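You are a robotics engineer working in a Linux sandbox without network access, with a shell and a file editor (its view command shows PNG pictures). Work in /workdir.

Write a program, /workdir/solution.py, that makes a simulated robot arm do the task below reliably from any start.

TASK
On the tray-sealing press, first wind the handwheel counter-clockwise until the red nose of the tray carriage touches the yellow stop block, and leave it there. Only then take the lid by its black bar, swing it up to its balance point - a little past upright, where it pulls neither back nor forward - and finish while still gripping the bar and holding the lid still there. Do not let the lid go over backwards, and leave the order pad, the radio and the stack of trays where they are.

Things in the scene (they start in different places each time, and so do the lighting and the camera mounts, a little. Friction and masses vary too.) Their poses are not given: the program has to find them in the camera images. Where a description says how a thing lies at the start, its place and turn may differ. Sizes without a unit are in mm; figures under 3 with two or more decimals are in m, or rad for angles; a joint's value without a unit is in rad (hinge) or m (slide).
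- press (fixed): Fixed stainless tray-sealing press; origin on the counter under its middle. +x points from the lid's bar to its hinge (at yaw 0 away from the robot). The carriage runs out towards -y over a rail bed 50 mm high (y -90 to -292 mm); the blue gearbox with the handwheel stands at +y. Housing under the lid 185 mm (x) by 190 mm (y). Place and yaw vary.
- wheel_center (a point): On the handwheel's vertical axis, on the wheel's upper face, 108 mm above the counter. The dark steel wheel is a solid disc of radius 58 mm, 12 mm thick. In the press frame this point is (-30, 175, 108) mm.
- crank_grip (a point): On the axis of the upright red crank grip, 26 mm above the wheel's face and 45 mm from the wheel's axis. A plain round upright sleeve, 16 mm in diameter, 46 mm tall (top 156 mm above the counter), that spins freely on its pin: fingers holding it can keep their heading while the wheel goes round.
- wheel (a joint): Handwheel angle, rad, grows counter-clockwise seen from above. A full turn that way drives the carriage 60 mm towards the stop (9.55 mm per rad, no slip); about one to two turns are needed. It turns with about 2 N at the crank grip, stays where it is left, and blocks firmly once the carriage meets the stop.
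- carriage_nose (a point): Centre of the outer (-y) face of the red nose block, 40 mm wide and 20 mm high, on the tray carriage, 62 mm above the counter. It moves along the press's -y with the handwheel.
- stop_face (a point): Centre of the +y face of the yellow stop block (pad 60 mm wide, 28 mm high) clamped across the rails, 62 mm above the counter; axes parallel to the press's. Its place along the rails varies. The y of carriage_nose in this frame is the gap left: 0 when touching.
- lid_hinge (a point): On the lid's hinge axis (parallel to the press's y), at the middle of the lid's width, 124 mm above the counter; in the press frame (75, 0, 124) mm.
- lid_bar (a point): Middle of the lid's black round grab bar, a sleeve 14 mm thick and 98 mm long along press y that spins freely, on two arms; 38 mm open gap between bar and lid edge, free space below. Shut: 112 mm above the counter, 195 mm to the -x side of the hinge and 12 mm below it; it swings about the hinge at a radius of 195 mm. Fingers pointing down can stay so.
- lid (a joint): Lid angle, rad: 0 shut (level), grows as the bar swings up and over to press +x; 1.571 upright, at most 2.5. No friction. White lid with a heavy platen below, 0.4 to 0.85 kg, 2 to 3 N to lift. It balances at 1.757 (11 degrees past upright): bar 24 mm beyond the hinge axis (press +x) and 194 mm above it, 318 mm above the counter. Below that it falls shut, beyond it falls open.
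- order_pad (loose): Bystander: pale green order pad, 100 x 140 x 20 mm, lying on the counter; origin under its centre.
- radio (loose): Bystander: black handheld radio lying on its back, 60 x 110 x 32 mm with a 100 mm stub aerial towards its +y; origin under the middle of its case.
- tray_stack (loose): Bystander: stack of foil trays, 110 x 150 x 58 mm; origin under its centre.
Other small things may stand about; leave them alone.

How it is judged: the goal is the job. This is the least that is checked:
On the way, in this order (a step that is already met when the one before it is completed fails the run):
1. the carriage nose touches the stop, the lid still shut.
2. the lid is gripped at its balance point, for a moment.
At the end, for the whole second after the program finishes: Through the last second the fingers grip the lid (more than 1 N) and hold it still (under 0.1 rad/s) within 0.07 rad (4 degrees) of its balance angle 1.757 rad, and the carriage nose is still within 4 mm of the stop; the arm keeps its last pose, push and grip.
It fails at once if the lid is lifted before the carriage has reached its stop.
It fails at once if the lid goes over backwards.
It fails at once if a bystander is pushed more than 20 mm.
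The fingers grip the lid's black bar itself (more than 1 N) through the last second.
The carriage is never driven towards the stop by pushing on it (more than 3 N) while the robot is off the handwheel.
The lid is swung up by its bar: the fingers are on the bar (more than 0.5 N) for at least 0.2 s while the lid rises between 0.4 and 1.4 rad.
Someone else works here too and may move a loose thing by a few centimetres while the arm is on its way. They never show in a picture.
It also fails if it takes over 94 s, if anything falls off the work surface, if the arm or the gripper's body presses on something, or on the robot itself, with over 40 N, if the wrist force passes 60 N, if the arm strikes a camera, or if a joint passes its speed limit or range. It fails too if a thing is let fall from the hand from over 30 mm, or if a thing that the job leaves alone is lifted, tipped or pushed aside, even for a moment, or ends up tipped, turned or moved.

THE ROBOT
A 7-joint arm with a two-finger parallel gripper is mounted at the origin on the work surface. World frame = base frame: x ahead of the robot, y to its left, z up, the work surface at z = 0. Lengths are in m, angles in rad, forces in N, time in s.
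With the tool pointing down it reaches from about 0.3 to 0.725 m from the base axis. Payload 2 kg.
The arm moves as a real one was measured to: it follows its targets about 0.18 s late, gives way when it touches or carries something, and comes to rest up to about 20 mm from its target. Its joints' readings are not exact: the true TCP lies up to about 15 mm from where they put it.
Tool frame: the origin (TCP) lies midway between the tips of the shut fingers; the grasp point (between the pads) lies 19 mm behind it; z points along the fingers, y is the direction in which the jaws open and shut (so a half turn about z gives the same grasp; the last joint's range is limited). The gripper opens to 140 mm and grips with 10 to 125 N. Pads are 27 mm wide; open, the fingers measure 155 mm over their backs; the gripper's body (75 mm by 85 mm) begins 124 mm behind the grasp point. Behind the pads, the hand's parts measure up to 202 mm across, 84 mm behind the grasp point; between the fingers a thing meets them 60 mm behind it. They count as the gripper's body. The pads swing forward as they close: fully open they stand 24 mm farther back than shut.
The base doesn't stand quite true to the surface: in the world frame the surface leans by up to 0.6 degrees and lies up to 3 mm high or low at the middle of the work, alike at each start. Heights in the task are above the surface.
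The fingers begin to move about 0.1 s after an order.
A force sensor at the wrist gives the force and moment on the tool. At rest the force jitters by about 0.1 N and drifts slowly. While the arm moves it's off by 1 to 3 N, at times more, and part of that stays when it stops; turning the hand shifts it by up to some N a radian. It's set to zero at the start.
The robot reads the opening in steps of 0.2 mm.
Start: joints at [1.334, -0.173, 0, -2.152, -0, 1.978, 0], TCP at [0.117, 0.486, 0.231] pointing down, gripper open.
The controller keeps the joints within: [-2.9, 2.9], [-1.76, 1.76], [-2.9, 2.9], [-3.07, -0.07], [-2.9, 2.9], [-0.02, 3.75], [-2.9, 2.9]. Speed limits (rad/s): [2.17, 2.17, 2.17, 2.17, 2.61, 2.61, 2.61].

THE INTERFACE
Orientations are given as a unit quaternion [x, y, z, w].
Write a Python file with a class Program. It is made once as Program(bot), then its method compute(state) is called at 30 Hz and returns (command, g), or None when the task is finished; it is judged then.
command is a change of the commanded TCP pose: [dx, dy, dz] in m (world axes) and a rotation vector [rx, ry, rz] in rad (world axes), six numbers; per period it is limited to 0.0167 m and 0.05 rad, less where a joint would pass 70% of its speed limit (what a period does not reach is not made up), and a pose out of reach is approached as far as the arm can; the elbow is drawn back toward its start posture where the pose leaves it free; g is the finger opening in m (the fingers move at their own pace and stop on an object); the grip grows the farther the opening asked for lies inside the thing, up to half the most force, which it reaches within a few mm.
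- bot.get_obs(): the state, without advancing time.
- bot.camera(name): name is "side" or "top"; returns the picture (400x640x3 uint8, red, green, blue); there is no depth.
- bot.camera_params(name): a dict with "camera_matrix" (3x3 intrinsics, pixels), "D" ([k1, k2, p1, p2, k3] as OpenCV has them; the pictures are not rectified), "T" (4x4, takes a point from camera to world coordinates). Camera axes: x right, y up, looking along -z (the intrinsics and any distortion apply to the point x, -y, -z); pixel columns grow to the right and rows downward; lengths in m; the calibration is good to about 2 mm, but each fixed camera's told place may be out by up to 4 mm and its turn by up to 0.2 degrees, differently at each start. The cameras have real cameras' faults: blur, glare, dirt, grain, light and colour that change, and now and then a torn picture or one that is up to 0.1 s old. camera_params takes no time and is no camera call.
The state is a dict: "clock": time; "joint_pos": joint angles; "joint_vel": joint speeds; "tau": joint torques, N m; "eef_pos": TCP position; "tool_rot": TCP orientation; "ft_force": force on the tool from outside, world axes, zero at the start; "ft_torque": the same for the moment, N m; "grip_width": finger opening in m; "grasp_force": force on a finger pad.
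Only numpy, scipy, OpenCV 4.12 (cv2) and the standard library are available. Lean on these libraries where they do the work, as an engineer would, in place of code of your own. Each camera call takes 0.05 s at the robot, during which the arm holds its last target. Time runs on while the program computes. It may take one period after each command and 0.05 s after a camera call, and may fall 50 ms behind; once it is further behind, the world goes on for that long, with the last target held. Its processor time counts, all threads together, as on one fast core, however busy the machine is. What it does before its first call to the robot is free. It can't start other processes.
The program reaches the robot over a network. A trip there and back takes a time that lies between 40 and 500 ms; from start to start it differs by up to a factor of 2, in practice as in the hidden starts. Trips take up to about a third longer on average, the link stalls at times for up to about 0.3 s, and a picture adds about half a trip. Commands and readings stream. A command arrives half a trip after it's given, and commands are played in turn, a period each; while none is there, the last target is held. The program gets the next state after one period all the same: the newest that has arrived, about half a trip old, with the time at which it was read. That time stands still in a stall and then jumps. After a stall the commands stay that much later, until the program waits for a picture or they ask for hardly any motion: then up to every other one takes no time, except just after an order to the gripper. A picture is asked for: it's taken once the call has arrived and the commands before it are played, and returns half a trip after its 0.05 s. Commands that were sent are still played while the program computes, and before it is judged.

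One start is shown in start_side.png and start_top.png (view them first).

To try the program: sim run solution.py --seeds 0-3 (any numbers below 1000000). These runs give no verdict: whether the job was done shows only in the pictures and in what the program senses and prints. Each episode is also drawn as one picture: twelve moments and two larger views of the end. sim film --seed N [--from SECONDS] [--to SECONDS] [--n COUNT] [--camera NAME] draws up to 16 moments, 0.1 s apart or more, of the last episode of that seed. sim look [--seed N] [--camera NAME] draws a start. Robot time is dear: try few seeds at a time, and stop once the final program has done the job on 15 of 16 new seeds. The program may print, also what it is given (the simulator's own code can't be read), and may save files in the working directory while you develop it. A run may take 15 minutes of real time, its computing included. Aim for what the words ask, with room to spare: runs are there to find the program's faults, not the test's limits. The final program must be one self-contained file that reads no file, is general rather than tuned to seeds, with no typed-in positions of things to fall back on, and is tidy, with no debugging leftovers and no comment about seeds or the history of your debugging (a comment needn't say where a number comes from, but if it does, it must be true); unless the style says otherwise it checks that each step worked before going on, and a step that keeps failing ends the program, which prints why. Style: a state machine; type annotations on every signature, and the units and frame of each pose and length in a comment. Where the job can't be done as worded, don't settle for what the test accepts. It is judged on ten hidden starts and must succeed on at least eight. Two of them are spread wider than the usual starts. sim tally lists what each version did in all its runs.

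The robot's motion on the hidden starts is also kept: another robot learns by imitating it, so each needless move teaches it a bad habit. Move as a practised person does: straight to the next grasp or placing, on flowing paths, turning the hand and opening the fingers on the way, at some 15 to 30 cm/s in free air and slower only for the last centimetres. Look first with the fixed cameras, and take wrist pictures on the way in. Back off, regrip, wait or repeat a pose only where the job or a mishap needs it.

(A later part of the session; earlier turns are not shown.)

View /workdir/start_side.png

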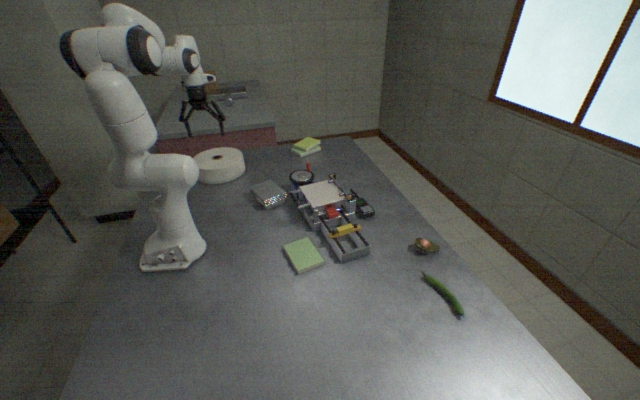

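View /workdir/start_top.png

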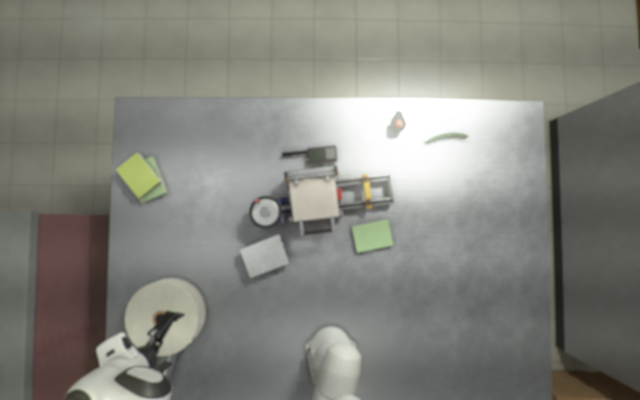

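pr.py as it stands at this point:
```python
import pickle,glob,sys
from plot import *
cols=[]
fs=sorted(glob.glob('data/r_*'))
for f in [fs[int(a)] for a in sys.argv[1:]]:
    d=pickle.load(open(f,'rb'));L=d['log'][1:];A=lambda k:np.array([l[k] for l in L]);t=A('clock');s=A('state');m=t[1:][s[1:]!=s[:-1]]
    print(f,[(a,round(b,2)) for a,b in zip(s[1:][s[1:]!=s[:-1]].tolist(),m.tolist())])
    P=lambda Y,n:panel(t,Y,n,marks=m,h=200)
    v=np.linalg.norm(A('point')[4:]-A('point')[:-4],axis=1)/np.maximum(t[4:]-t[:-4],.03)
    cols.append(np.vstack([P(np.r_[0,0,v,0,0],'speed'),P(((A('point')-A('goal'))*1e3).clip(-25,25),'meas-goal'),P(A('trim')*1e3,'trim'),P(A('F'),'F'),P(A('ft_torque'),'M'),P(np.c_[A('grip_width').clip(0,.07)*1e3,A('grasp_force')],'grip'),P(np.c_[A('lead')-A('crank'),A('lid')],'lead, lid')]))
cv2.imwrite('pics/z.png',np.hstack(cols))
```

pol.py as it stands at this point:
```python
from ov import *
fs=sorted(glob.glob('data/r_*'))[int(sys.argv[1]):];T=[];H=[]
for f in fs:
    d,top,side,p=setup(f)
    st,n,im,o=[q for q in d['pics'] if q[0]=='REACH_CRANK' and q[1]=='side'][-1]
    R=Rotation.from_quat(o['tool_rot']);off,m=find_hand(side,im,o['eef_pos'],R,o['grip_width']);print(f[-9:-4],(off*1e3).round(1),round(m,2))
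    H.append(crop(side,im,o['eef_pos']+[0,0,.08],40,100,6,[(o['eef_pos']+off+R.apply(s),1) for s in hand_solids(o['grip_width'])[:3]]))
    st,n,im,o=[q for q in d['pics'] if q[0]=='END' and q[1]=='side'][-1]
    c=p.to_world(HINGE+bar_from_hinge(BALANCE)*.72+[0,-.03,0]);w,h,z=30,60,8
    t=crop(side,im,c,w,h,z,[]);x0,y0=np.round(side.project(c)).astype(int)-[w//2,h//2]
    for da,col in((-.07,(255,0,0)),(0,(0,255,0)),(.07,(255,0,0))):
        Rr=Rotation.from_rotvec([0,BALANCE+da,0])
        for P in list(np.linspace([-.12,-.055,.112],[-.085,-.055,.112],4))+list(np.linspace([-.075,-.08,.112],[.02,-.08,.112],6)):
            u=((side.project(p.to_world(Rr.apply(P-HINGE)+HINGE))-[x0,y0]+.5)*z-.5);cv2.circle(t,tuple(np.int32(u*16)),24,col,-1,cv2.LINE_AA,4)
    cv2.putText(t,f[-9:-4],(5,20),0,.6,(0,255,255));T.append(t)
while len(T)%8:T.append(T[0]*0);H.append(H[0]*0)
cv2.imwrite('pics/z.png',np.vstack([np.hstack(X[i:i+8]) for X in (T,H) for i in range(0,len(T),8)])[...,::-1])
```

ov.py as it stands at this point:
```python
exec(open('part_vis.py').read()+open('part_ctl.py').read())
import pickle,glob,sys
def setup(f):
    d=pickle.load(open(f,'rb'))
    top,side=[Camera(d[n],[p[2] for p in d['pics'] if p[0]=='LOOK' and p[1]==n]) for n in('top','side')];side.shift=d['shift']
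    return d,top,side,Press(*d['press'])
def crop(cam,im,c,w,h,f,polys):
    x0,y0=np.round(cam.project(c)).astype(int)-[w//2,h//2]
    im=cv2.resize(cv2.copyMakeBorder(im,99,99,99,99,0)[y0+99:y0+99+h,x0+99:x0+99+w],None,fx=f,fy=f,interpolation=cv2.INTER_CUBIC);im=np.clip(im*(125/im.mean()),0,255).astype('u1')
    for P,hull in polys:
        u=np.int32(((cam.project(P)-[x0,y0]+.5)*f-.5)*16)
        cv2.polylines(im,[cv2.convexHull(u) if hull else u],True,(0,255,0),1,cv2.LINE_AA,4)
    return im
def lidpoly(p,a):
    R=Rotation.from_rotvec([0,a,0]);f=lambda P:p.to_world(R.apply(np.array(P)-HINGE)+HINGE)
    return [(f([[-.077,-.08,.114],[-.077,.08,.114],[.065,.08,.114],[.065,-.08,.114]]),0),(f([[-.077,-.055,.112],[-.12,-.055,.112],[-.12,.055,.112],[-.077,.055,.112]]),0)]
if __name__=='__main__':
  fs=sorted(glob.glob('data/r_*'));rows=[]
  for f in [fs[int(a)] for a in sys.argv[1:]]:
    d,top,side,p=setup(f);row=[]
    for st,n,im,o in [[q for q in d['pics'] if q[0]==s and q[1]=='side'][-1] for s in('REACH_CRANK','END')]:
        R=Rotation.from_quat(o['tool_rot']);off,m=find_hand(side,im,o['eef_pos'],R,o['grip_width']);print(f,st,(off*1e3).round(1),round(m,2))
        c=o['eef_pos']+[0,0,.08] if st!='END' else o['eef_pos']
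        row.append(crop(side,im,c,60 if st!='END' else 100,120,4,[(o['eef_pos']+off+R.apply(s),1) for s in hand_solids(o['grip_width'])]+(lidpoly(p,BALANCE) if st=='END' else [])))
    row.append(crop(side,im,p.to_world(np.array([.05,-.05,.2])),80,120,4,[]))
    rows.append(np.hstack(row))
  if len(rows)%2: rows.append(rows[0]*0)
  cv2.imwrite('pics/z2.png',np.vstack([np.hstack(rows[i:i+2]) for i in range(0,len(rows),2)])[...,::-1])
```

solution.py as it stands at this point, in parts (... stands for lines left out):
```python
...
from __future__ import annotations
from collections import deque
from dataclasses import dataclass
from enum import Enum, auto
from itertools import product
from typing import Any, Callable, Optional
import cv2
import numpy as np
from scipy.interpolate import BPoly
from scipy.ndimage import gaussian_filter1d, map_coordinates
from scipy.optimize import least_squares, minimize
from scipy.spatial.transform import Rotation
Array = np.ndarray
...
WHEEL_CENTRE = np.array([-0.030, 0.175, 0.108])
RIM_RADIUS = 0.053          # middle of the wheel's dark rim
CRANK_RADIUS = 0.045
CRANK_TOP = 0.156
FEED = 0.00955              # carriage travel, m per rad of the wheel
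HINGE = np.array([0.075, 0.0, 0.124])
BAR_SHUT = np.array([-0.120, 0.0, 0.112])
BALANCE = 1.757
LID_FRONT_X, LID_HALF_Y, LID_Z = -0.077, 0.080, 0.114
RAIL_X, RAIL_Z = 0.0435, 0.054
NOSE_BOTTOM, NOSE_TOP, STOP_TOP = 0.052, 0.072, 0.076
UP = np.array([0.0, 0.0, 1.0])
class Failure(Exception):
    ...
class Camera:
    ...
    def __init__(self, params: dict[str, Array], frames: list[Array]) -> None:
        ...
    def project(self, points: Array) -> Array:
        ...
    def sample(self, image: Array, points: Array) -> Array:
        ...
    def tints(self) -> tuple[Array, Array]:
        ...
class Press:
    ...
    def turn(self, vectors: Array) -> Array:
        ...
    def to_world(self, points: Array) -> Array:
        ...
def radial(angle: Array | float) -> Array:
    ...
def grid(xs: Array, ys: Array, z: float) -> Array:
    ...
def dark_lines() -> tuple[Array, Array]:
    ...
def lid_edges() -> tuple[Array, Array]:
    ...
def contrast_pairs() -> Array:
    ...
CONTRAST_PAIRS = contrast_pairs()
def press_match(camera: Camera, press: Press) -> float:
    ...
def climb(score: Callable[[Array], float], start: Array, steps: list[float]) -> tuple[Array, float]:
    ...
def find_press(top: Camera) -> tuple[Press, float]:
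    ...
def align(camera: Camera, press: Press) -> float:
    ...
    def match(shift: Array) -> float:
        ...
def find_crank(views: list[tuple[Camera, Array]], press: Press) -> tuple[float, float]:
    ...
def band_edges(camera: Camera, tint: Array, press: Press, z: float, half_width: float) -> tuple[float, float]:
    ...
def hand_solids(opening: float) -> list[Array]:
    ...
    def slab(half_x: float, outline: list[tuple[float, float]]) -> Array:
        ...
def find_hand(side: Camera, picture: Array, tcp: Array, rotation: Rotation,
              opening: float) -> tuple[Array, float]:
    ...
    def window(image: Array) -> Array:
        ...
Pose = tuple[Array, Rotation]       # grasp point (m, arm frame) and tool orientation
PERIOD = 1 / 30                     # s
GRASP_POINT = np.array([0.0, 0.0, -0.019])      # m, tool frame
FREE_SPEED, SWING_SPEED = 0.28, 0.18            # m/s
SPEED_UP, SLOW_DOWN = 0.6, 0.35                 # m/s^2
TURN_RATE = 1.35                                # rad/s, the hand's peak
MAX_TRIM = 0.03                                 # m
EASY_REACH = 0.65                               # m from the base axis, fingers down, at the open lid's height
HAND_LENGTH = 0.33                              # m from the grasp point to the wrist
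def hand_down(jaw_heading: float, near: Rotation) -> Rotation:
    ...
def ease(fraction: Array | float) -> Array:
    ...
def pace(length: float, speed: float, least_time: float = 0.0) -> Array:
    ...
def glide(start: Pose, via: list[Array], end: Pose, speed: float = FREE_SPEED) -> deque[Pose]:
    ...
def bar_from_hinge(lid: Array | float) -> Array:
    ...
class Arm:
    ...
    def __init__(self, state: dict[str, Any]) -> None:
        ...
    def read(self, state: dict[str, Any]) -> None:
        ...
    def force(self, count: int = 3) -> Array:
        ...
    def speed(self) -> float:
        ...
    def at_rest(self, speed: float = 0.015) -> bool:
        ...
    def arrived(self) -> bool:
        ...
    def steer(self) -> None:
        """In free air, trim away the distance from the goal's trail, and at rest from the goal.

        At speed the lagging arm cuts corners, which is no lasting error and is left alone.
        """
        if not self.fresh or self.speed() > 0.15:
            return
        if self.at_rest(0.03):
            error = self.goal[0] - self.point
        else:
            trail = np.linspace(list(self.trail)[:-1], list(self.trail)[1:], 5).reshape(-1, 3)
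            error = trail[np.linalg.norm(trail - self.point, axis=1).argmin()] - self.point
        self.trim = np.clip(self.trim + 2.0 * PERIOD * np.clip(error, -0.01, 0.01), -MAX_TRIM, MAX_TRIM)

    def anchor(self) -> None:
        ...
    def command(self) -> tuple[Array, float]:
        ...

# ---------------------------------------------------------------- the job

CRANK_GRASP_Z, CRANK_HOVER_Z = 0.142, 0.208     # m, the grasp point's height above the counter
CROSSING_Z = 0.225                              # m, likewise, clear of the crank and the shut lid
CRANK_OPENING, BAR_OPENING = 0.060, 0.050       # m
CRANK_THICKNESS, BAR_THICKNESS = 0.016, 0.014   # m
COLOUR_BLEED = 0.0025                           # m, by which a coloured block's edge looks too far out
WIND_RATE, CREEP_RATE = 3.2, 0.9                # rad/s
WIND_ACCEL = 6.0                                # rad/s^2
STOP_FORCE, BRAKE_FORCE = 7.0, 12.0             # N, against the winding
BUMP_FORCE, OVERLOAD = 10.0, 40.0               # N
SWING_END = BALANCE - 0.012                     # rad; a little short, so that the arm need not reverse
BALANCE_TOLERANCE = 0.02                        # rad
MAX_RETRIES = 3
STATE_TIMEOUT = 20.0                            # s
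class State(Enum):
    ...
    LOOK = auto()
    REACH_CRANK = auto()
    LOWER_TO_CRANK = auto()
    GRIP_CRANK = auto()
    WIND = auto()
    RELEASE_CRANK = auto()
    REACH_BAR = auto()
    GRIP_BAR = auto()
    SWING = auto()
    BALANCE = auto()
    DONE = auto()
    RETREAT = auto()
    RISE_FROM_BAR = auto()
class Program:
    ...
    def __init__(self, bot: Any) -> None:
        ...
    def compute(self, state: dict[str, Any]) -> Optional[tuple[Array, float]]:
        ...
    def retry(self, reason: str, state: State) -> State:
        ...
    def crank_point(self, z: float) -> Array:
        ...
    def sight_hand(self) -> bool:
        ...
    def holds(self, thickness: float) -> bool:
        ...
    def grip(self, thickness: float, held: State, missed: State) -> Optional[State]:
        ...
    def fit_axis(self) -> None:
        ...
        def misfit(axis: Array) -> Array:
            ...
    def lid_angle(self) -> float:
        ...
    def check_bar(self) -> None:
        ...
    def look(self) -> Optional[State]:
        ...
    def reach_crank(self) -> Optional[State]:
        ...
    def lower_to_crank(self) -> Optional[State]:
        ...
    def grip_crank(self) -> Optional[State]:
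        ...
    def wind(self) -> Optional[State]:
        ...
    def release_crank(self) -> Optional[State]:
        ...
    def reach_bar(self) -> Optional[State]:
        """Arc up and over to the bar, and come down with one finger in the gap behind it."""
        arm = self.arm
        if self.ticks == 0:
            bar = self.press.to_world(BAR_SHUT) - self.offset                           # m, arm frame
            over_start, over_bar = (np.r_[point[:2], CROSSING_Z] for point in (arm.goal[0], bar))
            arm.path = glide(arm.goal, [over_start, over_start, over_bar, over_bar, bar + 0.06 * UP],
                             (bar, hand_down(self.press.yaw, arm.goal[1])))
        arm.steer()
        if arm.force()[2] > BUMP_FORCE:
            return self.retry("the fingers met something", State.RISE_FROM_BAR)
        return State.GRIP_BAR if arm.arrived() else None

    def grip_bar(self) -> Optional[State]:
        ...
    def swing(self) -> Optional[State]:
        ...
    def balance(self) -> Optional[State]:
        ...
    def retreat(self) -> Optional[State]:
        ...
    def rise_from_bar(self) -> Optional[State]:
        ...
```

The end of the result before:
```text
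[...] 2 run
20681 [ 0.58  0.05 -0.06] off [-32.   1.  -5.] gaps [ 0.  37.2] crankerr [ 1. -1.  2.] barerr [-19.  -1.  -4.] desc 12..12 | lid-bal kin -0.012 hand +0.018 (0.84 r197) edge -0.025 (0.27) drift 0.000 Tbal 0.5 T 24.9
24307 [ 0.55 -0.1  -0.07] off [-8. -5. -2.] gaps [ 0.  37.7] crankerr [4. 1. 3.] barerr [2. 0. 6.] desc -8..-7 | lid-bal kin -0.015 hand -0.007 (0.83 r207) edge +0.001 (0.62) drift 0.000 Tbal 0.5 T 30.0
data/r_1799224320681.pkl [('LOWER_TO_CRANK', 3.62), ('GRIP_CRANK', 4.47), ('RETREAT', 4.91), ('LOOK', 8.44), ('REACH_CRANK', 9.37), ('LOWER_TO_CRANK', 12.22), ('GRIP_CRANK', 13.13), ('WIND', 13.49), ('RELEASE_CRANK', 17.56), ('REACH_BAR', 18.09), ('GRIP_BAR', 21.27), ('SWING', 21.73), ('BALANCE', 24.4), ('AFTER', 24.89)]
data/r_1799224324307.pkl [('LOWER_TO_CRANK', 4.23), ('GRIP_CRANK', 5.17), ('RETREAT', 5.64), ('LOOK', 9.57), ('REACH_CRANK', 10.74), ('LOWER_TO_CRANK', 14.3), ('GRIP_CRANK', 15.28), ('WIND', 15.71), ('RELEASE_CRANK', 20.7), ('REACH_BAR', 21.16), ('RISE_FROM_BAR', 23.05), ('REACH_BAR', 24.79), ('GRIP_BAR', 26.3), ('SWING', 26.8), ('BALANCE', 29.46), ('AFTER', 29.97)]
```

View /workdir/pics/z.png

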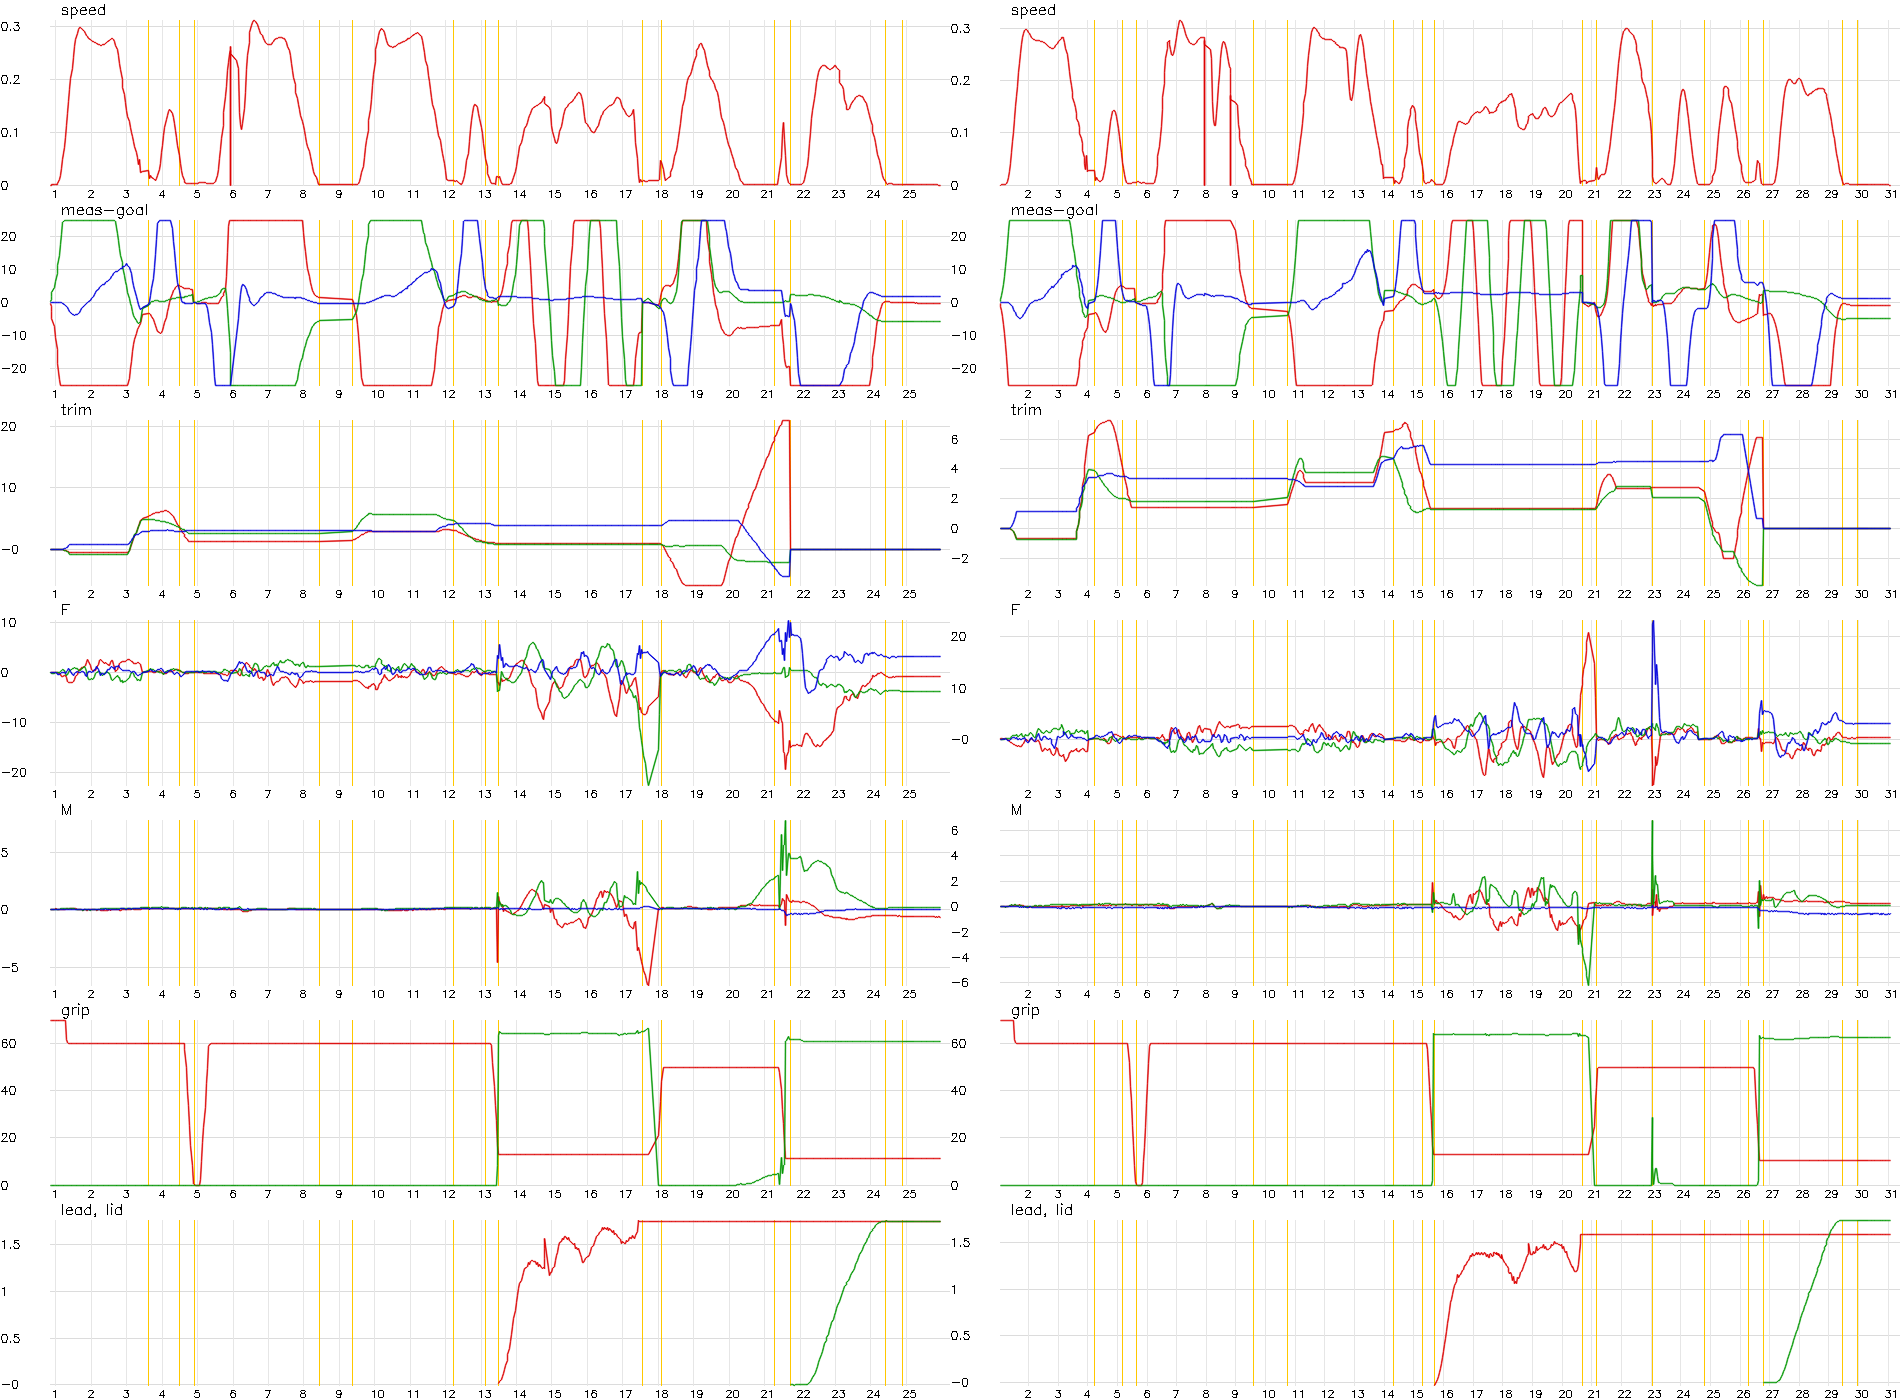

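```bash
cd /workdir; python3 - <<'E'
s=open('part_ctl.py').read()
def rep(a,b):
    global s
    assert s.count(a)==1,a
    s=s.replace(a,b)
rep('''"""In free air, trim away the distance from the goal's trail, and at rest from the goal.

        At speed the lagging arm cuts corners, which is no lasting error and is left alone.
        """
        if not self.fresh or self.speed() > 0.15:''','''"""Near a free path's end, trim away the distance from the goal's trail, and at rest from the goal.

        Earlier, and at speed, the lagging arm cuts corners, which is no lasting error and is left alone.
        """
        if not self.fresh or len(self.path) * PERIOD > 0.8 or self.speed() > 0.15:''')
rep("            bar = self.press.to_world(BAR_SHUT) - self.offset                           # m, arm frame","            bar = self.press.to_world(BAR_SHUT) - BAR_BITE * UP - self.offset           # m, arm frame")
rep("COLOUR_BLEED =","BAR_BITE = 0.005                                # m; the hand rides up this far as it shuts on the bar\nCOLOUR_BLEED =")
rep("the hand rides up this far as it shuts on the bar","the hand aims this far below the bar, as it ends up high")
open('part_ctl.py','w').write(s)
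E
cat part_vis.py part_ctl.py > solution.py; cat solution.py part_dev.py > dev.py
sim run dev.py --seeds 18-21 | grep -v drawn; python3 ev.py -4; python3 pr.py -2 -1; cp pics/z.png pics/z2.png; python3 pol.py -4; sim film --seed 21 --from 17 --n 1 --camera side
```

View /workdir/pics/z.png

View /workdir/pics/z2.png

```text
seed 18: ran (19.17 s, 0.17 s of it while the program computed)
  peaks (forces smoothed over 0.04 s; joint_speed as a share of its limit): {'wrist_N': 11.33, 'joint_speed': 0.42}
  printed:
    /workdir/data/r_1799224381911.pkl DONE [ 0.543  0.046 -0.195] off [-3.5 -0.3 -4. ] gaps [1.4 1.4] lid 1.746
seed 19: ran (19.25 s, 0.17 s of it while the program computed)
  peaks (forces smoothed over 0.04 s; joint_speed as a share of its limit): {'wrist_N': 10.46, 'joint_speed': 0.44}
  printed:
    /workdir/data/r_1799224381299.pkl DONE [ 0.565  0.136 -0.203] off [-3.   1.4 -7.6] gaps [2.1 2.1] lid 1.746
seed 20: ran (19.62 s, 0.16 s of it while the program computed)
  peaks (forces smoothed over 0.04 s; joint_speed as a share of its limit): {'wrist_N': 9.81, 'joint_speed': 0.36}
  printed:
    /workdir/data/r_1799224381880.pkl DONE [ 0.56  -0.057  0.029] off [-3.7 -1.6 -7.6] gaps [-0.1 -0.1] lid 1.742
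seed 21: ran (18.07 s, 0.19 s of it while the program computed)
  peaks (forces smoothed over 0.04 s; joint_speed as a share of its limit): {'wrist_N': 11.55, 'joint_speed': 0.39}
  printed:
    /workdir/data/r_1799224381047.pkl DONE [ 0.649  0.018 -0.192] off [ 3.   2.3 -5.9] gaps [-0.4 -0.4] lid 1.743
4 run
81047 [ 0.65  0.02 -0.19] off [ 3.  2. -6.] gaps [-0.4 -0.4] crankerr [ 2. -4. -1.] barerr [ 5. -1.  4.] desc -6..-6 | lid-bal kin -0.014 hand +0.008 (0.84 r199) edge -0.207 (0.03) drift 0.000 Tbal 0.5 T 15.6
81299 [ 0.57  0.14 -0.2 ] off [-3.  1. -8.] gaps [2.1 2.1] crankerr [ 2. -1. -1.] barerr [ 2. -1.  4.] desc -3..-3 | lid-bal kin -0.011 hand +0.004 (0.80 r198) edge -0.007 (0.62) drift 0.001 Tbal 0.5 T 16.6
81880 [ 0.56 -0.06  0.03] off [-4. -2. -8.] gaps [-0.1 -0.1] crankerr [ 4. -1. -0.] barerr [0. 1. 3.] desc -3..-3 | lid-bal kin -0.015 hand +0.003 (0.80 r207) edge -0.013 (0.47) drift 0.000 Tbal 0.5 T 17.1
81911 [ 0.54  0.05 -0.19] off [-4. -0. -4.] gaps [1.4 1.4] crankerr [2. 0. 0.] barerr [ 2. -1.  5.] desc -5..-4 | lid-bal kin -0.011 hand +0.008 (0.87 r199) edge -0.013 (0.21) drift 0.001 Tbal 0.5 T 16.6
data/r_1799224381880.pkl [('LOWER_TO_CRANK', 4.38), ('GRIP_CRANK', 5.29), ('WIND', 5.72), ('RELEASE_CRANK', 10.93), ('REACH_BAR', 11.41), ('GRIP_BAR', 13.54), ('SWING', 13.92), ('BALANCE', 16.61), ('AFTER', 17.07)]
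data/r_1799224381911.pkl [('LOWER_TO_CRANK', 4.4), ('GRIP_CRANK', 5.27), ('WIND', 5.7), ('RELEASE_CRANK', 10.2), ('REACH_BAR', 10.71), ('GRIP_BAR', 13.01), ('SWING', 13.36), ('BALANCE', 16.11), ('AFTER', 16.61)]
81047 [ 1.6 -2.1 -3.8] 0.94
81299 [-3.7 -1.5 -6.3] 0.85
81880 [-3.8 -2.3 -7.2] 0.83
81911 [-3.6 -0.7 -3.8] 0.93
picture: /workdir/pics/part_0_21.png
```

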